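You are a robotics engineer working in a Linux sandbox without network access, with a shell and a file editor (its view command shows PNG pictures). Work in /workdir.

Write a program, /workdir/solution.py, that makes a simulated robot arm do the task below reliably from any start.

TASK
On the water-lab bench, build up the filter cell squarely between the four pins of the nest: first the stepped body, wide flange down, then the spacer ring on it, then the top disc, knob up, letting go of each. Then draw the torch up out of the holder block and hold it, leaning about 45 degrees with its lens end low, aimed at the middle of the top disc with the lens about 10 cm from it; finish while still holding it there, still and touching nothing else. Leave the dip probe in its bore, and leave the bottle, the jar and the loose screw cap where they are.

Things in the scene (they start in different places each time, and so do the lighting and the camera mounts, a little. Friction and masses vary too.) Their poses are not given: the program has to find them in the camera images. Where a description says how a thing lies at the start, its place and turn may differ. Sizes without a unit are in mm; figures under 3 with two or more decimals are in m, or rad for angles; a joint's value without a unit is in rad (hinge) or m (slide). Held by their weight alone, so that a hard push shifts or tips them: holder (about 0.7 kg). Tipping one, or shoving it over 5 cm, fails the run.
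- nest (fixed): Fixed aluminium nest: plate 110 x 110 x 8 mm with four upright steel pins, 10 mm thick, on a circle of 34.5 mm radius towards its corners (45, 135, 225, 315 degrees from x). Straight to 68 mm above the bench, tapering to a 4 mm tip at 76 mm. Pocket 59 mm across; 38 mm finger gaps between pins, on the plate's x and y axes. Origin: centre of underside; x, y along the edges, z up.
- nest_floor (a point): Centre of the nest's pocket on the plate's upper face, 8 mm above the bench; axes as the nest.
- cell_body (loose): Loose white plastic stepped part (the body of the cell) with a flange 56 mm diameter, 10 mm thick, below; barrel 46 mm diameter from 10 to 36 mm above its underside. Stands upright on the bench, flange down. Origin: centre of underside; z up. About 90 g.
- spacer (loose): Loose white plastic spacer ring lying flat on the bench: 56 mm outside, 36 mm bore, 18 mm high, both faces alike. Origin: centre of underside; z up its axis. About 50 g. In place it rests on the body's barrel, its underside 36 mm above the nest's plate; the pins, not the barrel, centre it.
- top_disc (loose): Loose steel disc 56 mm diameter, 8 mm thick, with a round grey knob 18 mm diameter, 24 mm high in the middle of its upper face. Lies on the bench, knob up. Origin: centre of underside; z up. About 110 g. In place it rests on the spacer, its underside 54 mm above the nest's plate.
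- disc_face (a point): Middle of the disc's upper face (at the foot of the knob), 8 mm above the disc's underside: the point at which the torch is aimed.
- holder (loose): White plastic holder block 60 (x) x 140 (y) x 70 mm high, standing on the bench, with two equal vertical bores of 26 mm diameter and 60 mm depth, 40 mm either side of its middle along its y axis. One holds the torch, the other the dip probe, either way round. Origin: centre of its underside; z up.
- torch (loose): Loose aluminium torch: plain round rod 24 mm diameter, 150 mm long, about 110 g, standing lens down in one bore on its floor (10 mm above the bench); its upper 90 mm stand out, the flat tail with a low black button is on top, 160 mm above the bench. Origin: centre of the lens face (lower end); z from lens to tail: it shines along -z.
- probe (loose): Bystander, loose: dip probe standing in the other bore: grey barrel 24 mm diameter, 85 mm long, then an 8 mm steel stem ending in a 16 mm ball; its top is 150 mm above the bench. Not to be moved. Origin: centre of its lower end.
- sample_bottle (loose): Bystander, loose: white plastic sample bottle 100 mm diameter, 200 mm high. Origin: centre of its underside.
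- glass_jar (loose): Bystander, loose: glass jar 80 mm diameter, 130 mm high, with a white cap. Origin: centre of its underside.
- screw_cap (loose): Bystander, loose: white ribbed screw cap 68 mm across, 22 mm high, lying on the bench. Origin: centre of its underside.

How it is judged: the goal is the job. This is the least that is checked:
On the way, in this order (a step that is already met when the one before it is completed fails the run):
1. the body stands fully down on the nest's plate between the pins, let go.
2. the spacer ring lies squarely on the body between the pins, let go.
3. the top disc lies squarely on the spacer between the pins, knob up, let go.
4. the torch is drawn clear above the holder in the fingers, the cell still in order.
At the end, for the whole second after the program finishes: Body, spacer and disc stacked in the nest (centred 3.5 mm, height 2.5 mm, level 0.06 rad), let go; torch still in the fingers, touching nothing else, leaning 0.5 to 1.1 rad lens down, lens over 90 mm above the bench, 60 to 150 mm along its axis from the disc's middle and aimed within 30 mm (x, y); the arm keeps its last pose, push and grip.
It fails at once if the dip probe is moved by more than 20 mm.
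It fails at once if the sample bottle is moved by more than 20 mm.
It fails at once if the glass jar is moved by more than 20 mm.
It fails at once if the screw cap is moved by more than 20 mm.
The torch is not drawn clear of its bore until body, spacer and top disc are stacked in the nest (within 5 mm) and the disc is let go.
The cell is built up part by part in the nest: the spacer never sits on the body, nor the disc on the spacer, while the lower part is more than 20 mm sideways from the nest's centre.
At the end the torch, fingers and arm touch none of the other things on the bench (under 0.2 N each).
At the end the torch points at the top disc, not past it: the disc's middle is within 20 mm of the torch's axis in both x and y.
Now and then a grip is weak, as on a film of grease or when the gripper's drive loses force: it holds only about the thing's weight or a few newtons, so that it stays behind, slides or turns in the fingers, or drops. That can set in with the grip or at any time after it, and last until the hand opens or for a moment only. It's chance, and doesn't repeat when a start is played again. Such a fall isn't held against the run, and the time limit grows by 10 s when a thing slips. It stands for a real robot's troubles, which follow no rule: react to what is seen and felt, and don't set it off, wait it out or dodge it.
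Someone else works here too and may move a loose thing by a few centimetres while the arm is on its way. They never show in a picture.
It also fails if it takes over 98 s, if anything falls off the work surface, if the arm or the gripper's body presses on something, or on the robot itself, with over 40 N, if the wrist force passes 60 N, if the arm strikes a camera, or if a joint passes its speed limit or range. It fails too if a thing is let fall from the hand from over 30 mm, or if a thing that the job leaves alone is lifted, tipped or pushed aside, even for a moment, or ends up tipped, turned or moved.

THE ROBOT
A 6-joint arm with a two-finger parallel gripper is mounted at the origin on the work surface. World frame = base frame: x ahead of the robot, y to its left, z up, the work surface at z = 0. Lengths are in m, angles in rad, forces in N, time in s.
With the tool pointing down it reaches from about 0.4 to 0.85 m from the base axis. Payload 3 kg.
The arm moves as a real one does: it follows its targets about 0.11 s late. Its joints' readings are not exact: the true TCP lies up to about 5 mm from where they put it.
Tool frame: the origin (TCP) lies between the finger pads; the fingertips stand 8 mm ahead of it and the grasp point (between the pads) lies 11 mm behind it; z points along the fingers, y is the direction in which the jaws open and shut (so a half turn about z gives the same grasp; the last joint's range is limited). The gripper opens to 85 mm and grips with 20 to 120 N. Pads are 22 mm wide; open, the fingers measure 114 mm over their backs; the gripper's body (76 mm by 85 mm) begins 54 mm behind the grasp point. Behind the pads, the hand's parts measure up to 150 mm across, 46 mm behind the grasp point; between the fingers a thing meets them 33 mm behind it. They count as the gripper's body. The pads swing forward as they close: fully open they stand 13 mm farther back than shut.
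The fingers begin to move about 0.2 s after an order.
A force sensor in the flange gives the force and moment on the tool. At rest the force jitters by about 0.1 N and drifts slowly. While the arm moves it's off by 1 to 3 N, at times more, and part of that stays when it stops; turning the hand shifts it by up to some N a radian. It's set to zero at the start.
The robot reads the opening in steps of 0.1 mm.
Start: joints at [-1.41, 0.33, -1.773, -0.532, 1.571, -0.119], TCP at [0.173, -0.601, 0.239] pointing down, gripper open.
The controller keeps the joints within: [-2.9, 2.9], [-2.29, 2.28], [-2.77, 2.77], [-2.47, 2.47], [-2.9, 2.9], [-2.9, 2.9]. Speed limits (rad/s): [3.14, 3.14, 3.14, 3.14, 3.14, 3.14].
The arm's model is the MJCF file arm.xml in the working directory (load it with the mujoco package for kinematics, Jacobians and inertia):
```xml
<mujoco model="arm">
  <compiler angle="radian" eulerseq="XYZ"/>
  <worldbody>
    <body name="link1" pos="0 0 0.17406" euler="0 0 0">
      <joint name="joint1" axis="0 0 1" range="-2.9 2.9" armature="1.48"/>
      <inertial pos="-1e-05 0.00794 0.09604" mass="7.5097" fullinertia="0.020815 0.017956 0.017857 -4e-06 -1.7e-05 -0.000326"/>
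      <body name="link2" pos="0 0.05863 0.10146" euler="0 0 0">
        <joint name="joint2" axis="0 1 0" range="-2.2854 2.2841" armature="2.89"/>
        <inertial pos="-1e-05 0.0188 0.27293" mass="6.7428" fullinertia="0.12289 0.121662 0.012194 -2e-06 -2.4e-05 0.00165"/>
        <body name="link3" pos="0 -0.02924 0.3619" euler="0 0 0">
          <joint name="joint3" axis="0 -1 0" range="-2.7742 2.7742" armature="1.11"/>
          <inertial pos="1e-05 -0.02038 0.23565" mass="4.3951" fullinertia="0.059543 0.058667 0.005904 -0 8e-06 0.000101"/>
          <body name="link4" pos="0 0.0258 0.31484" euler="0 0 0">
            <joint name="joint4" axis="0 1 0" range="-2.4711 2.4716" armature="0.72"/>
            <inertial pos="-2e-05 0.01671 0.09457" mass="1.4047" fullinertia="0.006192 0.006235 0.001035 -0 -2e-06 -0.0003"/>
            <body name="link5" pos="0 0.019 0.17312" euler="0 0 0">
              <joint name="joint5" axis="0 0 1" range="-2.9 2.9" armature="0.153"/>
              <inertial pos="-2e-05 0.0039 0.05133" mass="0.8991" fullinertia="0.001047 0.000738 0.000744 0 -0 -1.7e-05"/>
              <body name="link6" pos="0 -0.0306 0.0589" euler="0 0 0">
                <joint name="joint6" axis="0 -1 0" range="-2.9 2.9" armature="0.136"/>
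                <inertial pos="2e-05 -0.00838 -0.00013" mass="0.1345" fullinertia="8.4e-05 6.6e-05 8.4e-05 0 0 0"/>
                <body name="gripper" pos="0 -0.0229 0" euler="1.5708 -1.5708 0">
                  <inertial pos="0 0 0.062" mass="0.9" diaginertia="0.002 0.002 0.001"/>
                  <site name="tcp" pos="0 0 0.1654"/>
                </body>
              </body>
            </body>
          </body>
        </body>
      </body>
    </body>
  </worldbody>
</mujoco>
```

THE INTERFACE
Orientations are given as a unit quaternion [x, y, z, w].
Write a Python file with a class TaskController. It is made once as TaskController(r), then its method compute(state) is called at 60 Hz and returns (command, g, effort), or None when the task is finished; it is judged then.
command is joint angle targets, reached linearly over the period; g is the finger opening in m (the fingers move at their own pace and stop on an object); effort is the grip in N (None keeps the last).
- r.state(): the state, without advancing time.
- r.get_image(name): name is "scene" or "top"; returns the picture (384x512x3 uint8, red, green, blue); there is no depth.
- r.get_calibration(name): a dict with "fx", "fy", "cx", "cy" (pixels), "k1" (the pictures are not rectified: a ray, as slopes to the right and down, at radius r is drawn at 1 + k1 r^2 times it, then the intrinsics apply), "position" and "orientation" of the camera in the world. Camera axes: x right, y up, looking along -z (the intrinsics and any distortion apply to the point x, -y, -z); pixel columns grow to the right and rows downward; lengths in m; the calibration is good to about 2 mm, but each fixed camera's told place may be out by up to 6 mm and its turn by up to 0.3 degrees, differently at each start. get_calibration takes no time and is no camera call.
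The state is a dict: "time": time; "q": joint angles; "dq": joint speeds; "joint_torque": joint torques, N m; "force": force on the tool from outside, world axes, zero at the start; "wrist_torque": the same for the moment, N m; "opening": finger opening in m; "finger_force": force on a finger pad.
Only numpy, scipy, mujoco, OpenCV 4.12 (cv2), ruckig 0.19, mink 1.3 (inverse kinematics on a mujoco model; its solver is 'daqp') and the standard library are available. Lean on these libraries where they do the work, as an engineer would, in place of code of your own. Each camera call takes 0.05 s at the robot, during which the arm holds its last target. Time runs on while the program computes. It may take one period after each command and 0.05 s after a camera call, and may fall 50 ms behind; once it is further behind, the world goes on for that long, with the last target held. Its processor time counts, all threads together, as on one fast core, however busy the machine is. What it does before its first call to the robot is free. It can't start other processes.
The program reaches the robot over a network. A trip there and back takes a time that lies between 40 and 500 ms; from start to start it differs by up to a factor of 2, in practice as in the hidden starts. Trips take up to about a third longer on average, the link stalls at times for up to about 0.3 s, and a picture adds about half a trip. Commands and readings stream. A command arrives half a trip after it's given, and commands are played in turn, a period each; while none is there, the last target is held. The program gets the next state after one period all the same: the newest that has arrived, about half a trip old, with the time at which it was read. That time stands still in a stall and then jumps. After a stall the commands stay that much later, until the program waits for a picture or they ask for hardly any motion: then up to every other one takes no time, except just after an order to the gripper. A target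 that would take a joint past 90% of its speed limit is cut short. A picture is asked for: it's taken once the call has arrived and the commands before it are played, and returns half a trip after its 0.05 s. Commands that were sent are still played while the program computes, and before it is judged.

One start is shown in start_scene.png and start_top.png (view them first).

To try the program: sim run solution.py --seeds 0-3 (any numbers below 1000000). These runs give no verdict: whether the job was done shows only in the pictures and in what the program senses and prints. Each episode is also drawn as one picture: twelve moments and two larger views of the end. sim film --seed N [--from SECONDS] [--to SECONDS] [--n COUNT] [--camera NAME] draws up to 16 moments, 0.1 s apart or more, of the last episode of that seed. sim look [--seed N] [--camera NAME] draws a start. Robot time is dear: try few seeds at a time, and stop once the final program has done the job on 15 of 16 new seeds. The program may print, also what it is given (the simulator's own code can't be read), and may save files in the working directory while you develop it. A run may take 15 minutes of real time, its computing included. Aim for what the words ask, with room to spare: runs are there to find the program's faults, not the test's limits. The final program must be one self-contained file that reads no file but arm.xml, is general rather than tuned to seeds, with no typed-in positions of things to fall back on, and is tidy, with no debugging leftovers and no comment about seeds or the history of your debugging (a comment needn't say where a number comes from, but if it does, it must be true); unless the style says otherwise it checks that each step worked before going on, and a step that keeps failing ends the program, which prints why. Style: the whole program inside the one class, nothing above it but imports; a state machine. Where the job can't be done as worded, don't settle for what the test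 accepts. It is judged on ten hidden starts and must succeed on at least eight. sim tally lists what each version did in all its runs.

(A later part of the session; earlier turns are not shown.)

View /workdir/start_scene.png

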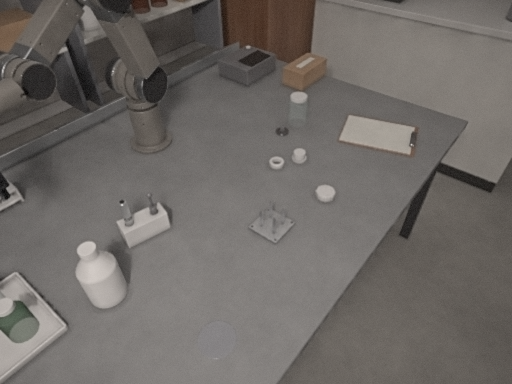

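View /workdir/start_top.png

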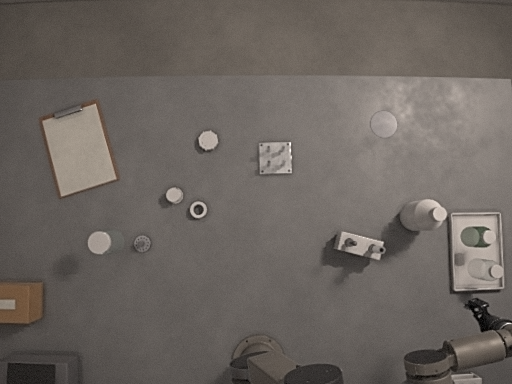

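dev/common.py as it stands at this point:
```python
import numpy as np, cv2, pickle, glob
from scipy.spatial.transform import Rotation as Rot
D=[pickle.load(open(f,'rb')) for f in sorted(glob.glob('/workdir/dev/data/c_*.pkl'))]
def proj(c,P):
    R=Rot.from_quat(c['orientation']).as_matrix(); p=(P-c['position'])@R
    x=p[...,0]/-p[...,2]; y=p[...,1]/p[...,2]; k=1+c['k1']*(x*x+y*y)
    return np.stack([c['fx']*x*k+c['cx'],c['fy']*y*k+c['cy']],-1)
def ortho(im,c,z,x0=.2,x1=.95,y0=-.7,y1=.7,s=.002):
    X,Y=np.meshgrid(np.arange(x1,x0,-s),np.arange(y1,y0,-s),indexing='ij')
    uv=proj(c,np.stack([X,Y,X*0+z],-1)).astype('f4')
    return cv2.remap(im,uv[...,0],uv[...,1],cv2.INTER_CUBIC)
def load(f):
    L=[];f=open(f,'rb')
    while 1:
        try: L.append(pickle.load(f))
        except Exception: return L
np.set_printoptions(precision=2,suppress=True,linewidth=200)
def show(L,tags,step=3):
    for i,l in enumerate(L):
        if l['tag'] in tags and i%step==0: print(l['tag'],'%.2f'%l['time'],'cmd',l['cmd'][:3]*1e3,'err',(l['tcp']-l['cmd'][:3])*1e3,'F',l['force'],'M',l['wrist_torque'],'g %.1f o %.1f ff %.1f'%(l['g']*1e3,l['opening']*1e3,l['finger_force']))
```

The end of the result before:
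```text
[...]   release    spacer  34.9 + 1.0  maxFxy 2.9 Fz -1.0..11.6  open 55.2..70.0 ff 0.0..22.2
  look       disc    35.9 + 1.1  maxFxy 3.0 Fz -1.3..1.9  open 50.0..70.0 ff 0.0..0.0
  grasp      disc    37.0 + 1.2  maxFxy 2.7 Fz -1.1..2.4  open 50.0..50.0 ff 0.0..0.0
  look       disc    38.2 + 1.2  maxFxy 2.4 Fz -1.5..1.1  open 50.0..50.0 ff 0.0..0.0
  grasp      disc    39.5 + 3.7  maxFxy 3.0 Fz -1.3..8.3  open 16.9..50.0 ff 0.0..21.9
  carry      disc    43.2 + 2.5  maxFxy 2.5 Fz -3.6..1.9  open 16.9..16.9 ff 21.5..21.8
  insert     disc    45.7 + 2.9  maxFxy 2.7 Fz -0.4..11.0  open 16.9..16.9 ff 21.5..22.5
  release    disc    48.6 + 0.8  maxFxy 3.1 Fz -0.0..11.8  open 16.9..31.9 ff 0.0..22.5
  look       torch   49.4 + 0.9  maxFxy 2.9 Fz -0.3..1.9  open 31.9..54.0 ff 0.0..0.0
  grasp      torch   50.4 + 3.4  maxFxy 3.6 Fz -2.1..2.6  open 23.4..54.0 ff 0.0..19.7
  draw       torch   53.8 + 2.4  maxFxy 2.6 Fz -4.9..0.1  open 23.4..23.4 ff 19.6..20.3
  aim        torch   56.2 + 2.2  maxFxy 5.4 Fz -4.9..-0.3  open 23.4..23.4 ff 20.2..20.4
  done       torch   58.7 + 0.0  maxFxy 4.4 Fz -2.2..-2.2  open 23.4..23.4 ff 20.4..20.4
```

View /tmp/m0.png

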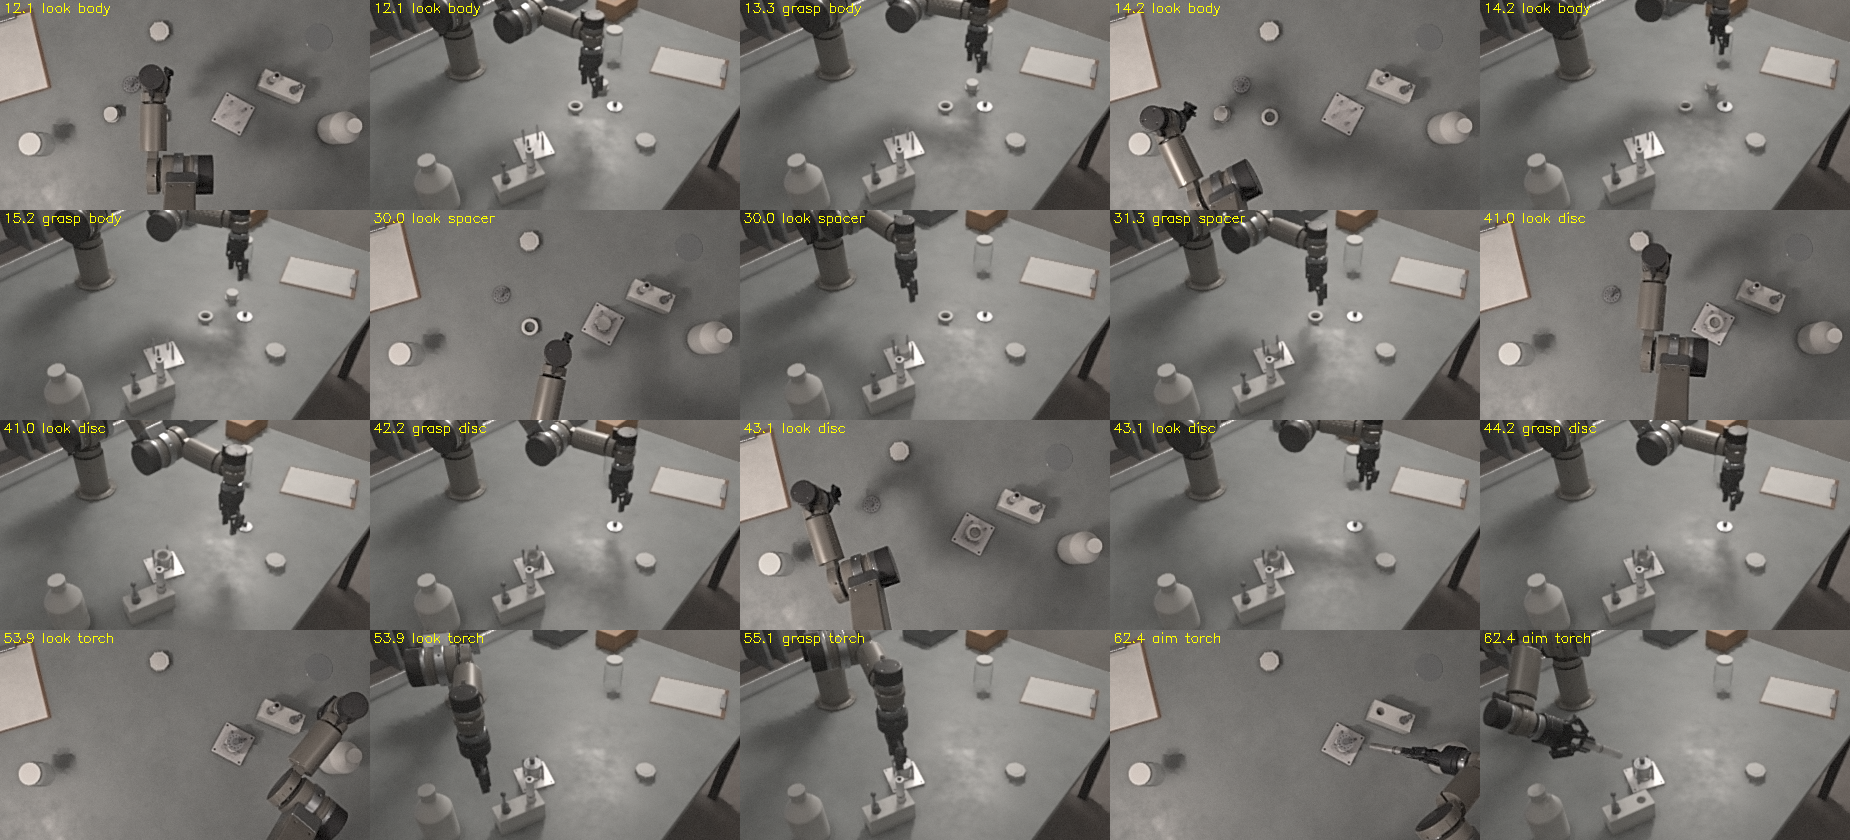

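```bash
cd /workdir/dev; cat > seg.py <<'E'
from common import *; import sys
L=[l for l in load(f'/workdir/dev/logs/s{sys.argv[1]}.pkl') if l['tag']!='pic']; a,b,st=map(float,sys.argv[2:5])
for l in [l for l in L if a<=l['time']<=b][::int(st)]:
    print(l['tag'][:6],'%.2f'%l['time'],'cmd',l['cmd'][:3]*1e3,'%.2f'%l['cmd'][3],'err',(l['tcp']-l['cmd'][:3])*1e3,'F',(l['force']-l['zero'][:3]).round(1),'M',l['wrist_torque']-l['zero'][3:],'g %.1f o %.1f ff %.1f'%(l['g']*1e3,l['opening']*1e3,l['finger_force']))
E
python seg.py 0 19.5 27.9 6; python seg.py 0 32.5 33.9 4; python seg.py 0 3 10.8 6
```

```text
carry 19.50 cmd [ 531.1  -147.51  110.37] 1.09 err [ 0.15 10.3  19.18] F [ 0.1 -0.9 -0.5] M [-0.05  0.02 -0.01] g 0.0 o 45.2 ff 20.7
carry 19.61 cmd [ 531.1  -147.51  110.19] 1.09 err [-1.56  2.07 11.43] F [-0.2  0.6 -2.4] M [ 0.05  0.07 -0.  ] g 0.0 o 45.2 ff 20.7
carry 19.71 cmd [ 531.1  -147.51  110.19] 1.09 err [ 0.23 -0.04  4.94] F [ 0.1 -0.2 -1.1] M [ 0.04 -0.01  0.01] g 0.0 o 45.2 ff 20.7
carry 19.81 cmd [ 531.1  -147.51  110.19] 1.09 err [ 1.06 -0.45  1.87] F [ 0.4  0.  -1.4] M [0.05 0.01 0.  ] g 0.0 o 45.2 ff 20.7
carry 19.90 cmd [ 531.1  -147.51  110.19] 1.09 err [ 1.31 -0.56  1.38] F [-0.3  0.2 -1.1] M [0.05 0.02 0.  ] g 0.0 o 45.2 ff 20.7
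carry 20.01 cmd [ 531.1  -147.51  110.19] 1.09 err [ 1.44 -0.61  1.36] F [-0.2  0.3 -1.1] M [0.06 0.03 0.01] g 0.0 o 45.2 ff 20.7
carry 20.11 cmd [ 531.1  -147.51  110.19] 1.09 err [ 1.48 -0.63  1.35] F [ 0.3  0.2 -0.8] M [ 0.08  0.02 -0.01] g 0.0 o 45.2 ff 20.7
insert 20.21 cmd [ 531.1  -147.51  109.69] 1.09 err [ 0.8  -0.34  1.26] F [-0.3  0.1 -0.4] M [-0.01  0.02  0.01] g 0.0 o 45.2 ff 20.7
insert 20.31 cmd [ 531.1  -147.51  108.19] 1.09 err [ 0.41 -0.17  2.43] F [-0.2  0.1 -0.4] M [-0.01 -0.    0.01] g 0.0 o 45.2 ff 20.7
insert 20.41 cmd [ 531.1  -147.51  106.69] 1.09 err [ 0.29 -0.12  3.13] F [-0.2 -0.  -0.1] M [-0.03 -0.    0.  ] g 0.0 o 45.2 ff 20.7
insert 20.51 cmd [ 531.1  -147.51  105.19] 1.09 err [ 0.15 -0.06  3.1 ] F [ 0.4 -0.1 -0.6] M [-0.01 -0.02  0.01] g 0.0 o 45.2 ff 20.7
insert 20.61 cmd [ 531.1  -147.51  103.79] 1.09 err [ 0.07 -0.03  2.94] F [ 0.4  0.1 -0.3] M [-0.01 -0.    0.  ] g 0.0 o 45.2 ff 20.7
insert 20.71 cmd [ 531.1  -147.51  102.99] 1.09 err [ 0.04 -0.01  2.21] F [ 0.3  0.4 -0.7] M [ 0.   -0.01 -0.  ] g 0.0 o 45.2 ff 20.7
insert 20.81 cmd [ 531.1  -147.51  102.19] 1.09 err [0.01 0.   1.68] F [-0.7 -0.  -0. ] M [0.   0.02 0.01] g 0.0 o 45.2 ff 20.7
insert 20.90 cmd [ 531.1  -147.51  101.39] 1.09 err [0.01 0.   1.67] F [-0.3 -0.1 -0.4] M [-0.01  0.03  0.01] g 0.0 o 45.2 ff 20.7
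insert 20.99 cmd [ 531.1  -147.51  100.59] 1.09 err [0.01 0.   1.74] F [-0.3 -0.1 -0. ] M [-0.   -0.    0.01] g 0.0 o 45.2 ff 20.7
insert 21.11 cmd [ 531.1  -147.51   99.79] 1.09 err [0.01 0.   1.61] F [-0.1 -0.2  0.2] M [-0.02  0.01  0.01] g 0.0 o 45.2 ff 20.7
insert 21.21 cmd [ 531.1  -147.51   98.99] 1.09 err [0.01 0.   1.61] F [-0.3 -0.   0.2] M [0.01 0.01 0.01] g 0.0 o 45.2 ff 20.7
insert 21.30 cmd [ 531.1  -147.51   98.19] 1.09 err [0.   0.   1.67] F [-0.4  0.7 -0.1] M [0.01 0.01 0.01] g 0.0 o 45.2 ff 20.7
insert 21.39 cmd [ 531.1  -147.51   97.39] 1.09 err [0.   0.   1.74] F [-0.3  0.1  0.4] M [0.01 0.01 0.  ] g 0.0 o 45.2 ff 20.7
insert 21.51 cmd [ 531.1  -147.51   96.59] 1.09 err [0.  0.  1.6] F [-0.3  0.7 -0.5] M [ 0.  0. -0.] g 0.0 o 45.2 ff 20.7
insert 21.60 cmd [ 531.1  -147.51   95.79] 1.09 err [0.   0.01 1.67] F [ 0.4 -0.  -0.3] M [-0.   -0.01  0.  ] g 0.0 o 45.2 ff 20.7
insert 21.70 cmd [ 531.1  -147.51   94.99] 1.09 err [0.   0.   1.67] F [-0.2 -0.1 -0.6] M [ 0. -0. -0.] g 0.0 o 45.2 ff 20.7
insert 21.82 cmd [ 531.1  -147.51   94.19] 1.09 err [0.   0.   1.54] F [ 0.5  0.5 -0.1] M [ 0.02 -0.02  0.  ] g 0.0 o 45.2 ff 20.7
insert 21.90 cmd [ 531.1  -147.51   91.19] 1.09 err [-0.    0.    3.87] F [0.  0.1 0. ] M [-0.   -0.01 -0.01] g 0.0 o 45.2 ff 20.7
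insert 22.01 cmd [ 531.1  -147.51   88.19] 1.09 err [ 0.04 -0.01  5.61] F [-0.1  0.4  0.3] M [ 0.   -0.01  0.01] g 0.0 o 45.2 ff 20.7
insert 22.11 cmd [ 531.1  -147.51   85.19] 1.09 err [ 0.06 -0.02  6.05] F [ 0.4 -0.2 -0.2] M [ 0.02 -0.08  0.01] g 0.0 o 45.2 ff 20.7
insert 22.15 cmd [ 531.1  -147.51   82.19] 1.09 err [ 0.05 -0.01  7.82] F [ 0.3  0.3 -0.4] M [ 0.02 -0.11  0.  ] g 0.0 o 45.2 ff 20.7
insert 22.15 cmd [ 531.1  -147.51   79.69] 1.09 err [ 0.05 -0.01 10.32] F [ 0.3  0.3 -0.4] M [ 0.02 -0.11  0.  ] g 0.0 o 45.2 ff 20.7
insert 22.41 cmd [ 531.1  -147.51   77.69] 1.09 err [0.02 0.01 7.55] F [1.4 0.7 0.2] M [ 0.08 -0.21  0.  ] g 0.0 o 45.2 ff 20.7
insert 22.51 cmd [ 531.1  -147.51   74.69] 1.09 err [ 0.08 -0.02  9.66] F [0.7 0.7 0.5] M [ 0.04 -0.14 -0.  ] g 0.0 o 45.2 ff 20.7
insert 22.59 cmd [ 531.1  -147.51   72.19] 1.09 err [ 0.06 -0.01 10.03] F [0.5 0.1 0.5] M [ 0.04 -0.17  0.01] g 0.0 o 45.2 ff 20.7
insert 22.70 cmd [ 531.1  -147.51   69.19] 1.09 err [ 0.03  0.   10.14] F [ 1.2  0.4 -0.3] M [ 0.05 -0.22  0.01] g 0.0 o 45.2 ff 20.7
insert 22.81 cmd [ 531.1  -147.51   66.19] 1.09 err [ 0.02  0.01 10.02] F [0.8 0.8 0.3] M [ 0.1  -0.21 -0.  ] g 0.0 o 45.2 ff 20.7
insert 22.91 cmd [ 531.1  -147.51   63.19] 1.09 err [ 0.02  0.01 10.02] F [0.8 0.6 0.6] M [ 0.05 -0.22  0.  ] g 0.0 o 45.2 ff 20.7
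insert 23.01 cmd [ 531.1  -147.51   60.19] 1.09 err [ 0.01  0.01 10.02] F [0.5 0.3 0.7] M [ 0.06 -0.21  0.01] g 0.0 o 45.2 ff 20.7
insert 23.11 cmd [ 531.1  -147.51   57.19] 1.09 err [ 0.01  0.01 10.02] F [0.8 0.1 0.3] M [ 0.06 -0.23  0.01] g 0.0 o 45.2 ff 20.7
insert 23.21 cmd [ 531.1  -147.51   54.19] 1.09 err [ 0.01  0.01 10.02] F [0.7 0.9 0.4] M [ 0.08 -0.22  0.  ] g 0.0 o 45.2 ff 20.7
insert 23.31 cmd [ 531.1  -147.51   51.19] 1.09 err [ 0.01  0.01 10.01] F [1.  0.8 0.1] M [ 0.05 -0.22  0.  ] g 0.0 o 45.2 ff 20.7
insert 23.41 cmd [ 531.1  -147.51   48.19] 1.09 err [ 0.01  0.02 10.01] F [1.  0.3 0.2] M [ 0.06 -0.24  0.01] g 0.0 o 45.2 ff 20.7
insert 23.51 cmd [ 531.1  -147.51   45.19] 1.09 err [ 0.    0.02 10.01] F [1.  0.7 0.3] M [ 0.07 -0.22 -0.01] g 0.0 o 45.2 ff 20.7
insert 23.61 cmd [ 531.1  -147.51   42.19] 1.09 err [-0.03  0.03  9.99] F [ 1.4 -0.1 -0.3] M [ 0.04 -0.29  0.02] g 0.0 o 45.2 ff 20.7
insert 23.71 cmd [ 531.1  -147.51   39.19] 1.09 err [-0.1   0.07  9.96] F [1.4 0.  0.4] M [ 0.08 -0.39  0.01] g 0.0 o 45.2 ff 20.7
insert 23.81 cmd [ 531.16 -147.5    37.19] 1.09 err [-0.26  0.1   8.91] F [3.1 1.  0.6] M [ 0.17 -0.59  0.02] g 0.0 o 45.2 ff 20.8
insert 23.91 cmd [ 531.27 -147.46   37.19] 1.09 err [-0.49  0.3   5.81] F [3.6 0.8 0.6] M [ 0.18 -0.69  0.01] g 0.0 o 45.2 ff 20.8
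insert 24.01 cmd [ 531.46 -147.41   37.19] 1.09 err [-0.85  0.41  2.7 ] F [4.5 1.4 1.2] M [ 0.3 -1.   0. ] g 0.0 o 45.2 ff 20.8
insert 24.06 cmd [ 531.77 -147.32   37.06] 1.09 err [-1.26  0.37  1.32] F [6.  1.6 0.4] M [ 0.35 -1.23  0.01] g 0.0 o 45.2 ff 20.9
insert 24.06 cmd [ 532.1  -147.23   37.06] 1.09 err [-1.59  0.29  1.32] F [6.  1.6 0.4] M [ 0.35 -1.23  0.01] g 0.0 o 45.2 ff 20.9
insert 24.30 cmd [ 532.43 -147.15   37.06] 1.09 err [-2.14  0.31 -0.61] F [9.3 1.6 2.3] M [ 0.38 -1.77  0.03] g 0.0 o 45.2 ff 21.0
insert 24.41 cmd [ 532.83 -147.07   37.06] 1.09 err [-2.54  0.24 -0.66] F [9.2 1.9 2.6] M [ 0.38 -1.82  0.03] g 0.0 o 45.2 ff 21.0
insert 24.50 cmd [ 533.22 -147.01   37.06] 1.09 err [-2.98  0.2  -0.8 ] F [9.9 1.4 2.3] M [ 0.36 -2.    0.05] g 0.0 o 45.2 ff 21.0
insert 24.61 cmd [ 533.62 -146.95   37.06] 1.09 err [-3.43  0.17 -0.94] F [11.2  2.2  3.2] M [ 0.38 -2.19  0.04] g 0.0 o 45.2 ff 21.1
insert 24.71 cmd [ 534.01 -146.88   37.06] 1.09 err [-3.87  0.12 -1.08] F [11.2  1.9  2.7] M [ 0.38 -2.3   0.06] g 0.0 o 45.2 ff 21.1
insert 24.81 cmd [ 534.4  -146.79   37.06] 1.09 err [-4.25  0.03 -1.21] F [7.5 3.3 1.8] M [ 0.63 -1.6  -0.  ] g 0.0 o 45.2 ff 20.9
insert 24.91 cmd [ 534.73 -146.61   37.06] 1.09 err [-4.4  -0.25 -1.34] F [4.5 3.4 0.6] M [ 0.66 -1.05 -0.05] g 0.0 o 45.2 ff 20.9
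insert 25.01 cmd [ 534.9  -146.49   36.66] 1.09 err [-4.31 -0.51 -0.99] F [ 2.3  1.7 -0.7] M [ 0.37 -0.62 -0.02] g 0.0 o 45.2 ff 20.8
insert 25.11 cmd [ 534.9  -146.48   36.26] 1.09 err [-2.97 -1.14  0.18] F [-0.1  0.1 -0.9] M [-0.    0.01  0.01] g 0.0 o 45.2 ff 20.8
insert 25.22 cmd [ 534.85 -146.38   35.86] 1.09 err [-2.07 -1.55  0.7 ] F [-2.7  4.6  0.4] M [ 0.93  0.51 -0.04] g 0.0 o 45.2 ff 21.0
insert 25.31 cmd [ 534.65 -146.07   35.79] 1.09 err [-1.57 -1.95  0.65] F [-4.3  7.4  1.8] M [ 1.47  0.88 -0.06] g 0.0 o 45.2 ff 21.1
insert 25.41 cmd [ 534.49 -145.71   35.79] 1.09 err [-1.28 -2.35  0.3 ] F [-2.6  8.3  1.9] M [ 1.55  0.51 -0.01] g 0.0 o 45.2 ff 21.1
insert 25.52 cmd [ 534.38 -145.33   35.79] 1.09 err [-1.26 -2.71 -0.28] F [-1.5  6.6  1.5] M [1.3  0.28 0.01] g 0.0 o 45.2 ff 21.1
insert 25.61 cmd [ 534.32 -145.04   35.59] 1.09 err [-1.39 -2.94 -0.6 ] F [-0.6  4.5  0.9] M [0.94 0.16 0.01] g 0.0 o 45.2 ff 21.0
insert 25.71 cmd [ 534.28 -144.84   35.19] 1.09 err [-1.4  -3.12 -0.31] F [-1.   4.   0.8] M [0.85 0.1  0.01] g 0.0 o 45.2 ff 21.0
insert 25.78 cmd [ 534.26 -144.71   34.79] 1.09 err [-1.37 -3.2   0.09] F [-0.3  2.5  0.1] M [0.54 0.07 0.01] g 0.0 o 45.2 ff 20.9
insert 25.78 cmd [ 534.26 -144.67   34.39] 1.09 err [-1.36 -3.24  0.49] F [-0.3  2.5  0.1] M [0.54 0.07 0.01] g 0.0 o 45.2 ff 20.9
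insert 26.01 cmd [ 534.26 -144.65   33.99] 1.09 err [-0.79 -1.22  0.9 ] F [-0.2 -0.3  0.4] M [-0.    0.02  0.01] g 0.0 o 45.2 ff 20.9
insert 26.11 cmd [ 534.26 -144.65   33.59] 1.09 err [-0.38 -0.7   1.34] F [-1.7 -1.   1.1] M [-0.13  0.38  0.01] g 0.0 o 45.2 ff 21.0
insert 26.21 cmd [ 534.16 -144.69   33.19] 1.09 err [-0.17 -0.53  1.36] F [-3.8 -1.4  0.6] M [-0.2   0.71  0.01] g 0.0 o 45.2 ff 21.0
insert 26.31 cmd [ 533.89 -144.77   32.99] 1.09 err [ 0.21 -0.5   1.33] F [-9.1 -2.4  6. ] M [-0.38  1.73  0.02] g 0.0 o 45.2 ff 21.5
insert 26.41 cmd [ 533.49 -144.84   33.09] 1.09 err [ 0.71 -0.5   1.09] F [-16.   -1.3  14.4] M [-0.2   2.96  0.06] g 0.0 o 45.2 ff 22.4
insert 26.52 cmd [ 533.09 -144.85   33.39] 1.09 err [ 1.23 -0.56  0.69] F [-23.3   0.7  23.5] M [0.12 4.32 0.08] g 0.0 o 45.2 ff 23.3
insert 26.61 cmd [ 532.69 -144.82   33.69] 1.09 err [ 1.74 -0.7   0.33] F [-25.7   2.3  27.7] M [0.51 4.85 0.11] g 0.0 o 45.2 ff 23.8
insert 26.71 cmd [ 532.29 -144.79   33.99] 1.09 err [ 2.2  -0.82  0.05] F [-26.1   1.9  24.5] M [0.42 4.94 0.1 ] g 0.0 o 45.2 ff 23.5
insert 26.80 cmd [ 531.9  -144.77   34.29] 1.09 err [ 2.62 -0.86 -0.23] F [-25.9   1.3  22.6] M [0.39 4.88 0.12] g 0.0 o 45.2 ff 23.3
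insert 26.91 cmd [ 531.5  -144.74   34.59] 1.09 err [ 3.02 -0.89 -0.52] F [-26.    1.8  22.2] M [0.4  4.93 0.12] g 0.0 o 45.2 ff 23.3
insert 26.92 cmd [ 531.1  -144.72   34.89] 1.09 err [ 3.42 -0.91 -0.82] F [-26.    1.6  22.3] M [0.41 4.93 0.12] g 0.0 o 45.2 ff 23.3
insert 26.92 cmd [ 530.7  -144.69   35.19] 1.09 err [ 3.82 -0.94 -1.12] F [-26.    1.6  22.3] M [0.41 4.93 0.12] g 0.0 o 45.2 ff 23.3
insert 27.21 cmd [ 530.3  -144.71   35.49] 1.09 err [ 4.1  -0.88 -1.4 ] F [-16.   -2.4  17.1] M [-0.44  2.88  0.1 ] g 0.0 o 45.2 ff 22.5
insert 27.31 cmd [ 529.91 -144.8    35.79] 1.09 err [ 4.34 -0.72 -1.71] F [-11.2  -4.3  17.1] M [-0.79  2.04  0.05] g 0.0 o 45.2 ff 22.5
insert 27.42 cmd [ 529.57 -145.     36.09] 1.09 err [ 4.54 -0.46 -2.01] F [-6.1 -5.7 17.7] M [-1.09  1.11 -0.02] g 0.0 o 45.2 ff 22.4
insert 27.51 cmd [ 529.36 -145.29   36.34] 1.09 err [ 4.52 -0.03 -2.21] F [-0.7 -3.7 11. ] M [-0.84  0.12 -0.02] g 0.0 o 45.2 ff 21.9
insert 27.61 cmd [ 529.36 -145.32   36.34] 1.09 err [ 4.02  0.28 -2.18] F [ 1.4 -0.8  6.6] M [-0.25 -0.46  0.01] g 0.0 o 45.2 ff 21.5
releas 27.71 cmd [ 529.36 -145.32   36.34] 1.09 err [ 3.43  0.52 -2.13] F [ 0.8 -0.6  4. ] M [-0.19 -0.29  0.02] g 60.0 o 45.2 ff 21.3
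releas 27.81 cmd [ 529.36 -145.32   36.34] 1.09 err [ 2.18  1.01 -1.75] F [ 1.7 -3.6 -0.7] M [-0.73 -0.38 -0.  ] g 60.0 o 45.2 ff 20.9
grasp 32.51 cmd [517.1   97.49   9.5 ] 1.05 err [-2.69 -0.04  3.83] F [-0.7 -0.9 -0.7] M [-0.05  0.04  0.01] g 80.0 o 79.9 ff 0.0
grasp 32.57 cmd [517.1   97.49   9.5 ] 1.05 err [-3.01 -0.05  0.24] F [-1.1 -1.3  0.1] M [-0.06  0.04  0.  ] g 80.0 o 79.9 ff 0.0
grasp 32.62 cmd [517.1   97.49   9.5 ] 1.05 err [-2.24 -0.02 -0.66] F [-1.3 -1.6  0.6] M [-0.07  0.06  0.  ] g 80.0 o 79.9 ff 0.0
grasp 32.71 cmd [517.1   97.49   9.5 ] 1.05 err [-1.35  0.02 -0.61] F [-1.2 -0.9  0.7] M [-0.06  0.06  0.  ] g 80.0 o 79.9 ff 0.0
grasp 32.77 cmd [517.1   97.49   9.5 ] 1.05 err [-0.94  0.04 -0.43] F [-1.  -1.1  1. ] M [-0.05  0.06  0.02] g 80.0 o 79.9 ff 0.0
grasp 32.83 cmd [517.1   97.49   9.5 ] 1.05 err [-0.64  0.06 -0.27] F [-1.8 -1.1  1. ] M [-0.05  0.08  0.01] g 0.0 o 79.9 ff 0.0
grasp 32.90 cmd [517.1   97.49   9.5 ] 1.05 err [-0.44  0.06 -0.17] F [-2.  -0.9  1.1] M [-0.05  0.07  0.  ] g 0.0 o 79.9 ff 0.0
grasp 32.97 cmd [517.1   97.49   9.5 ] 1.05 err [-0.31  0.07 -0.12] F [-1.9 -1.3  0.8] M [-0.05  0.08  0.01] g 0.0 o 79.9 ff 0.0
grasp 33.03 cmd [517.1   97.49   9.5 ] 1.05 err [-0.22  0.08 -0.08] F [-1.9 -1.2  1.1] M [-0.05  0.07  0.01] g 0.0 o 79.9 ff 0.0
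grasp 33.10 cmd [517.1   97.49   9.5 ] 1.05 err [-0.15  0.08 -0.06] F [-1.8 -0.9  1.4] M [-0.04  0.07  0.02] g 0.0 o 75.4 ff 0.0
grasp 33.17 cmd [517.1   97.49   9.5 ] 1.05 err [-0.12  0.08 -0.05] F [-1.5 -1.1  1. ] M [-0.05  0.07  0.  ] g 0.0 o 66.3 ff 0.0
grasp 33.23 cmd [517.1   97.49   9.5 ] 1.05 err [-0.09  0.08 -0.04] F [-1.4 -1.   1.3] M [-0.06  0.02  0.01] g 0.0 o 56.7 ff 0.3
grasp 33.31 cmd [517.1   97.49   9.5 ] 1.05 err [0.27 0.09 0.27] F [-2.4 -0.9  4.8] M [-0.09  0.3  -0.  ] g 0.0 o 55.2 ff 20.5
carry 33.38 cmd [517.1   97.49   9.57] 1.05 err [0.27 0.09 0.2 ] F [-2.4 -0.8  5. ] M [-0.09  0.29 -0.01] g 0.0 o 55.2 ff 20.5
carry 33.44 cmd [517.1   97.49  11.37] 1.05 err [ 0.27  0.09 -1.59] F [-2.4 -0.9  5.1] M [-0.09  0.3  -0.01] g 0.0 o 55.2 ff 20.5
carry 33.50 cmd [517.1   97.49  18.01] 1.05 err [ 0.27  0.09 -8.23] F [-2.3 -1.1  5.2] M [-0.1   0.28  0.  ] g 0.0 o 55.2 ff 20.5
carry 33.56 cmd [517.1   97.49  30.83] 1.05 err [  0.27   0.09 -21.05] F [-2.3 -1.2  5.1] M [-0.09  0.29  0.01] g 0.0 o 55.2 ff 20.5
carry 33.64 cmd [517.1   97.49  48.69] 1.05 err [  0.88   0.12 -36.83] F [-0.7 -0.8 -1.5] M [-0.03  0.06 -0.  ] g 0.0 o 55.2 ff 21.4
carry 33.70 cmd [517.1   97.49  68.48] 1.05 err [  1.97   0.17 -50.15] F [-0.8 -0.5 -1.5] M [-0.04  0.05 -0.  ] g 0.0 o 55.2 ff 21.4
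carry 33.76 cmd [517.1   97.49  86.88] 1.05 err [  3.63   0.24 -57.2 ] F [-0.4 -1.2 -2. ] M [-0.04  0.05 -0.  ] g 0.0 o 55.2 ff 21.4
carry 33.83 cmd [517.1   97.46 100.64] 1.05 err [  4.26   0.29 -54.29] F [ 0.3 -1.8 -0.1] M [-0.05  0.05 -0.  ] g 0.0 o 55.2 ff 21.4
carry 33.89 cmd [517.17  96.15 108.25] 1.05 err [  4.3    1.61 -43.19] F [-0.5 -2.3  1.3] M [-0.06  0.04  0.  ] g 0.0 o 55.2 ff 21.4
touch_ 3.00 cmd [ 550.1  -162.35   65.39] -0.48 err [ 0.51 -0.39 12.68] F [-0.3 -1.1  0.3] M [-0.04  0.03 -0.  ] g 85.0 o 85.1 ff 0.0
touch_ 3.10 cmd [ 550.1  -162.35   59.39] -0.48 err [ 0.97 -0.51 12.9 ] F [0.2 0.1 0.6] M [-0.03  0.03 -0.01] g 85.0 o 85.1 ff 0.0
touch_ 3.19 cmd [ 550.1  -162.35   55.19] -0.48 err [ 1.27 -0.61 11.77] F [-0.2 -0.9  0.6] M [-0.04  0.03 -0.01] g 85.0 o 85.1 ff 0.0
touch_ 3.29 cmd [ 550.1  -162.35   55.  ] -0.48 err [ 1.45 -0.66  6.1 ] F [-0.4 -0.3  0.2] M [-0.04  0.05 -0.  ] g 85.0 o 85.1 ff 0.0
touch_ 3.40 cmd [ 550.1  -162.35   55.  ] -0.48 err [ 1.43 -0.65  1.86] F [-0.6 -0.5  0.3] M [-0.03  0.05 -0.  ] g 85.0 o 85.1 ff 0.0
touch_ 3.50 cmd [ 550.1  -162.35   55.  ] -0.48 err [ 1.46 -0.67  1.12] F [-0.1  0.6  0.3] M [0. 0. 0.] g 84.3 o 85.1 ff 0.0
touch_ 3.60 cmd [ 550.1  -162.35   55.  ] -0.48 err [ 1.38 -0.63  1.04] F [-0.5  0.2  0.2] M [0.01 0.01 0.  ] g 83.0 o 85.1 ff 0.0
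touch_ 3.70 cmd [ 550.1  -162.35   55.  ] -0.48 err [ 0.62 -0.29  0.46] F [ 0.1  0.2 -0.1] M [-0.01  0.    0.  ] g 81.7 o 85.1 ff 0.0
touch_ 3.80 cmd [ 550.1  -162.35   55.  ] -0.48 err [ 0.36 -0.18  0.27] F [ 0.3  0.  -0.2] M [-0.01 -0.01 -0.01] g 80.4 o 84.3 ff 0.0
touch_ 3.90 cmd [ 550.1  -162.35   55.  ] -0.48 err [ 0.23 -0.12  0.16] F [ 0.3 -0.3 -0.2] M [-0.01 -0.02  0.  ] g 79.1 o 83.1 ff 0.0
touch_ 4.01 cmd [ 550.1  -162.35   55.  ] -0.48 err [ 0.14 -0.08  0.1 ] F [0.3 0.3 0. ] M [0. 0. 0.] g 77.8 o 81.7 ff 0.0
touch_ 4.10 cmd [ 550.1  -162.35   55.  ] -0.48 err [ 0.1  -0.06  0.07] F [0.1 0.  0.1] M [ 0. -0.  0.] g 76.5 o 80.5 ff 0.0
touch_ 4.20 cmd [ 550.1  -162.35   55.  ] -0.48 err [ 0.07 -0.05  0.05] F [0.2 0.3 0.2] M [ 0.   -0.01 -0.  ] g 75.2 o 79.2 ff 0.0
touch_ 4.30 cmd [ 550.1  -162.35   55.  ] -0.48 err [ 0.05 -0.04  0.03] F [0.3 0.2 0.2] M [ 0.   -0.02  0.  ] g 73.9 o 78.0 ff 0.0
touch_ 4.41 cmd [ 550.1  -162.35   55.  ] -0.48 err [ 0.04 -0.04  0.03] F [0.5 0.4 0.1] M [-0.01 -0.01  0.  ] g 72.6 o 76.5 ff 0.0
touch_ 4.50 cmd [ 550.1  -162.35   55.  ] -0.48 err [ 0.03 -0.04  0.02] F [0.5 0.2 0.1] M [-0.   -0.01 -0.  ] g 71.3 o 75.4 ff 0.0
touch_ 4.60 cmd [ 550.1  -162.35   55.  ] -0.48 err [ 0.03 -0.03  0.02] F [ 0.4  0.4 -0. ] M [ 0.01 -0.01  0.  ] g 70.0 o 74.0 ff 0.0
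touch_ 4.70 cmd [ 550.1  -162.35   55.  ] -0.48 err [ 0.03 -0.03  0.02] F [0.1 0.5 0.1] M [ 0.01 -0.01 -0.  ] g 68.7 o 72.7 ff 0.0
touch_ 4.81 cmd [ 550.1  -162.35   55.  ] -0.48 err [ 0.03 -0.03  0.02] F [ 0.1  0.  -0. ] M [ 0.01 -0.   -0.  ] g 67.4 o 71.3 ff 0.0
touch_ 4.90 cmd [ 550.1  -162.35   55.  ] -0.48 err [ 0.03 -0.03  0.02] F [ 0.3  0.4 -0.1] M [ 0.01 -0.    0.  ] g 66.1 o 70.1 ff 0.0
touch_ 5.00 cmd [ 550.1  -162.35   55.  ] -0.48 err [ 0.03 -0.03  0.02] F [0.1 0.3 0.2] M [-0.  0. -0.] g 64.8 o 68.9 ff 0.0
touch_ 5.10 cmd [ 550.1  -162.35   55.  ] -0.48 err [ 0.04 -0.02  0.02] F [0.4 0.9 0.7] M [ 0.18 -0.06  0.01] g 63.5 o 67.6 ff 0.4
touch_ 5.20 cmd [ 550.1  -162.35   55.  ] -0.48 err [0.24 0.39 0.1 ] F [4.6 5.2 7.2] M [ 1.16 -0.95 -0.05] g 85.0 o 66.3 ff 3.4
touch_ 5.29 cmd [ 550.1  -162.35   55.  ] -0.48 err [0.45 0.91 0.12] F [ 6.5  7.2 10.1] M [ 1.59 -1.3  -0.06] g 85.0 o 65.2 ff 4.7
touch_ 5.40 cmd [ 550.1  -162.35   55.  ] -0.48 err [0.7  1.51 0.15] F [ 7.9  9.6 12. ] M [ 2.02 -1.57 -0.08] g 85.0 o 63.8 ff 5.8
touch_ 5.50 cmd [ 550.1  -162.35   55.23] -0.48 err [ 0.46  1.24 -0.24] F [-0.1 -0.1 -0.9] M [-0.    0.01  0.  ] g 85.0 o 76.4 ff 0.0
touch_ 5.60 cmd [ 550.1  -162.35   61.12] -0.48 err [ 0.48  1.22 -6.1 ] F [ 0.2 -0.6  0. ] M [-0.01 -0.01  0.  ] g 85.0 o 84.9 ff 0.0
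touch_ 5.71 cmd [ 550.1  -162.35   74.73] -0.48 err [  0.47   1.22 -19.71] F [ 0.4 -0.3  0.1] M [-0. -0.  0.] g 85.0 o 85.1 ff 0.0
touch_ 5.80 cmd [ 550.07 -162.21   85.83] -0.48 err [  0.19   1.23 -26.4 ] F [ 0.3  0.3 -1.2] M [0.01 0.   0.  ] g 85.0 o 85.1 ff 0.0
touch_ 5.90 cmd [ 549.85 -161.24   88.  ] -0.44 err [ -0.27   0.56 -16.94] F [-0.  -1.1  0.8] M [-0.03  0.   -0.01] g 85.0 o 85.1 ff 0.0
touch_ 6.00 cmd [ 549.38 -159.11   88.  ] -0.35 err [-0.55 -1.24 -7.33] F [1.1 0.9 0.6] M [ 0.02 -0.02 -0.01] g 85.0 o 85.1 ff 0.0
touch_ 6.10 cmd [ 548.66 -155.94   88.  ] -0.21 err [ 0.01 -4.65 -3.27] F [0.2 0.8 0.2] M [-0.   -0.01 -0.  ] g 85.0 o 85.1 ff 0.0
touch_ 6.20 cmd [ 547.87 -152.44   88.  ] -0.06 err [ 1.62 -7.11 -1.54] F [ 1.  -1.   0.9] M [-0.06 -0.06  0.  ] g 85.0 o 85.1 ff 0.0
touch_ 6.31 cmd [ 547.09 -148.93   88.  ] 0.09 err [ 1.22 -7.18 -2.  ] F [-1.7 -1.6 -0. ] M [-0.05  0.03  0.02] g 85.0 o 85.1 ff 0.0
touch_ 6.40 cmd [ 546.3  -145.42   88.  ] 0.24 err [ 0.71 -7.28 -2.68] F [-1.6 -2.  -0.3] M [-0.08  0.04  0.03] g 85.0 o 85.1 ff 0.0
touch_ 6.51 cmd [ 545.51 -141.91   88.  ] 0.39 err [-0.07 -6.7  -3.48] F [-3.  -3.2 -0.2] M [-0.1   0.06  0.04] g 85.0 o 85.1 ff 0.0
touch_ 6.60 cmd [ 544.72 -138.4    88.  ] 0.54 err [ 0.03 -7.01 -3.44] F [-2.1 -4.4  0.1] M [-0.14  0.06  0.03] g 85.0 o 85.1 ff 0.0
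touch_ 6.69 cmd [ 543.93 -134.89   88.  ] 0.69 err [ 0.11 -7.31 -3.42] F [-0.6 -4.3  0.3] M [-0.15  0.04  0.04] g 85.0 o 85.1 ff 0.0
touch_ 6.80 cmd [ 543.15 -131.4    88.  ] 0.84 err [ 0.04 -7.01 -3.41] F [-2.6 -5.4 -0.2] M [-0.18  0.08  0.05] g 85.0 o 85.1 ff 0.0
touch_ 6.89 cmd [ 542.47 -128.37   88.  ] 0.97 err [-0.   -6.83 -3.41] F [-2.1 -6.7  1.6] M [-0.22  0.07  0.07] g 85.0 o 85.1 ff 0.0
touch_ 7.00 cmd [ 542.03 -126.44   88.  ] 1.05 err [-0.41 -5.02 -3.4 ] F [-1.9 -6.9  0.1] M [-0.26  0.06  0.09] g 85.0 o 85.1 ff 0.0
touch_ 7.09 cmd [ 541.86 -125.67   88.  ] 1.08 err [-0.85 -3.06 -3.39] F [-2.1 -7.1  0.4] M [-0.24  0.05  0.07] g 85.0 o 85.1 ff 0.0
touch_ 7.20 cmd [ 541.84 -125.6    88.  ] 1.09 err [-1.31 -0.97 -3.38] F [-1.1 -7.5 -0.1] M [-0.27  0.04  0.08] g 85.0 o 85.1 ff 0.0
touch_ 7.29 cmd [ 541.84 -125.6    88.  ] 1.09 err [-1.47 -0.15 -3.32] F [-1.4 -8.5 -0.6] M [-0.31  0.03  0.08] g 85.0 o 85.1 ff 0.0
touch_ 7.40 cmd [ 541.84 -125.6    87.77] 1.09 err [-0.96  0.05 -2.01] F [-0.  -0.2  0.6] M [ 0.   -0.    0.01] g 85.0 o 85.1 ff 0.0
touch_ 7.50 cmd [ 541.84 -125.6    83.39] 1.09 err [-0.56  0.13  3.24] F [ 0.3 -0.2  0.4] M [ 0.01  0.   -0.  ] g 85.0 o 85.1 ff 0.0
touch_ 7.60 cmd [ 541.84 -125.6    77.39] 1.09 err [-0.07 -0.2  10.  ] F [ 0.2  0.3 -0.4] M [ 0.02  0.01 -0.01] g 85.0 o 85.1 ff 0.0
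touch_ 7.71 cmd [ 541.84 -125.6    71.39] 1.09 err [ 1.29 -0.59 14.86] F [-0.2  0.6  0.6] M [ 0.03  0.   -0.  ] g 85.0 o 85.1 ff 0.0
touch_ 7.80 cmd [ 541.84 -125.6    65.39] 1.09 err [ 0.93 -0.42 14.92] F [0.1 0.5 0.6] M [0.01 0.02 0.01] g 85.0 o 85.1 ff 0.0
touch_ 7.90 cmd [ 541.84 -125.6    59.39] 1.09 err [ 0.56 -0.26 13.83] F [-0.1  0.8  0.7] M [ 0.03  0.01 -0.01] g 85.0 o 85.1 ff 0.0
touch_ 8.01 cmd [ 541.84 -125.6    55.19] 1.09 err [ 0.3  -0.15 10.69] F [-0.4  0.   0.6] M [ 0.02  0.02 -0.01] g 85.0 o 85.1 ff 0.0
touch_ 8.10 cmd [ 541.84 -125.6    55.  ] 1.09 err [ 0.16 -0.09  5.04] F [0.3 0.7 0.7] M [ 0.03  0.   -0.  ] g 85.0 o 85.1 ff 0.0
touch_ 8.20 cmd [ 541.84 -125.6    55.  ] 1.09 err [-0.04 -0.02  0.96] F [-0.2 -0.4  0. ] M [-0.01  0.01  0.01] g 84.3 o 85.1 ff 0.0
touch_ 8.30 cmd [ 541.84 -125.6    55.  ] 1.09 err [-0.06 -0.01  0.09] F [-0.2 -0.4  0.3] M [-0.01  0.02  0.01] g 83.0 o 85.1 ff 0.0
touch_ 8.40 cmd [ 541.84 -125.6    55.  ] 1.09 err [-0.03 -0.02  0.03] F [-0.5 -0.7  0.6] M [-0.02  0.02  0.01] g 81.7 o 85.1 ff 0.0
touch_ 8.50 cmd [ 541.84 -125.6    55.  ] 1.09 err [-0.03 -0.02  0.03] F [-0.2 -0.4  0.6] M [-0.02  0.03  0.01] g 80.4 o 84.3 ff 0.0
touch_ 8.59 cmd [ 541.84 -125.6    55.  ] 1.09 err [-0.03 -0.02  0.03] F [-0.5 -0.5  0.7] M [-0.02  0.02  0.01] g 79.1 o 83.2 ff 0.0
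touch_ 8.70 cmd [ 541.84 -125.6    55.  ] 1.09 err [-0.03 -0.02  0.03] F [-0.3 -0.5  0.6] M [-0.02  0.03  0.02] g 77.8 o 81.7 ff 0.0
touch_ 8.79 cmd [ 541.84 -125.6    55.  ] 1.09 err [-0.03 -0.02  0.03] F [-0.4 -0.6  0.6] M [-0.03  0.02  0.01] g 76.5 o 80.5 ff 0.0
touch_ 8.91 cmd [ 541.84 -125.6    55.  ] 1.09 err [-0.03 -0.02  0.03] F [-0.5 -0.7  0.7] M [-0.01  0.02  0.01] g 75.2 o 79.1 ff 0.0
touch_ 9.00 cmd [ 541.84 -125.6    55.  ] 1.09 err [-0.03 -0.02  0.03] F [-0.5 -0.5  0.6] M [-0.01  0.02  0.01] g 73.9 o 78.0 ff 0.0
touch_ 9.09 cmd [ 541.84 -125.6    55.  ] 1.09 err [-0.03 -0.02  0.03] F [-0.7 -0.4  0.8] M [-0.01  0.02  0.01] g 72.6 o 76.7 ff 0.0
touch_ 9.18 cmd [ 541.84 -125.6    55.  ] 1.09 err [-0.03 -0.02  0.03] F [-0.7 -0.6  0.8] M [-0.02  0.02  0.01] g 71.3 o 75.5 ff 0.0
touch_ 9.30 cmd [ 541.84 -125.6    55.  ] 1.09 err [-0.03 -0.02  0.03] F [-0.4 -0.7  0.7] M [-0.02  0.03  0.02] g 70.0 o 74.0 ff 0.0
touch_ 9.40 cmd [ 541.84 -125.6    55.  ] 1.09 err [-0.03 -0.02  0.03] F [-0.2 -0.7  0.6] M [-0.01  0.02  0.  ] g 68.7 o 72.7 ff 0.0
touch_ 9.45 cmd [ 541.84 -125.6    55.  ] 1.09 err [-0.03 -0.02  0.03] F [-0.5 -0.5  0.5] M [-0.03  0.02  0.01] g 67.4 o 72.1 ff 0.0
touch_ 9.60 cmd [ 541.84 -125.6    55.  ] 1.09 err [-0.03 -0.02  0.03] F [-0.5 -0.6  0.8] M [-0.03  0.02  0.01] g 66.1 o 70.1 ff 0.0
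touch_ 9.70 cmd [ 541.84 -125.6    55.  ] 1.09 err [-0.03 -0.02  0.03] F [-0.6 -0.7  0.8] M [-0.02  0.02  0.02] g 64.8 o 68.9 ff 0.0
touch_ 9.80 cmd [ 541.84 -125.6    55.  ] 1.09 err [-0.03 -0.02  0.03] F [-0.4 -0.4  0.5] M [-0.01  0.01 -0.  ] g 63.5 o 68.0 ff 0.0
touch_ 9.89 cmd [ 541.84 -125.6    55.  ] 1.09 err [-0.03 -0.02  0.03] F [-0.7 -0.9  0.7] M [-0.02  0.02  0.01] g 62.2 o 66.9 ff 0.0
touch_ 9.99 cmd [ 541.84 -125.6    55.  ] 1.09 err [-0.03 -0.02  0.03] F [-0.5 -0.6  0.8] M [-0.01  0.02  0.02] g 60.9 o 65.6 ff 0.0
touch_ 10.11 cmd [ 541.84 -125.6    55.  ] 1.09 err [-0.03 -0.02  0.03] F [-0.8 -0.5  0.9] M [-0.02  0.02  0.01] g 59.6 o 64.0 ff 0.0
touch_ 10.20 cmd [ 541.84 -125.6    55.  ] 1.09 err [-0.03 -0.02  0.03] F [-0.5 -0.8  0.8] M [-0.02  0.02  0.  ] g 58.3 o 62.9 ff 0.0
touch_ 10.31 cmd [ 541.84 -125.6    55.  ] 1.09 err [-0.03 -0.02  0.03] F [-0.5 -0.9  0.5] M [-0.02  0.02  0.  ] g 57.0 o 61.5 ff 0.0
touch_ 10.40 cmd [ 541.84 -125.6    55.  ] 1.09 err [ 0.   -0.04  0.06] F [ 1.4 -1.4  2.4] M [-0.22 -0.38  0.02] g 55.7 o 60.2 ff 1.1
touch_ 10.50 cmd [ 541.84 -125.6    55.  ] 1.09 err [ 0.29 -0.17  0.38] F [13.2 -6.9 -0.1] M [-1.27 -2.44  0.01] g 85.0 o 59.1 ff 7.7
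touch_ 10.60 cmd [ 541.84 -125.6    55.  ] 1.09 err [ 0.55 -0.3   0.68] F [ 21.1 -11.3  -1.1] M [-1.98 -3.7   0.03] g 85.0 o 57.9 ff 20.8
touch_ 10.70 cmd [ 541.84 -125.6    55.  ] 1.09 err [ 0.56 -0.31  0.69] F [ 19.8 -10.9  -1.8] M [-1.89 -3.42  0.03] g 85.0 o 57.9 ff 22.2
look 10.80 cmd [ 541.84 -125.6    55.01] 1.09 err [ 0.39 -0.16  0.48] F [-1.1 -0.3 -1.3] M [-0.    0.07 -0.  ] g 76.0 o 64.9 ff 0.0
```

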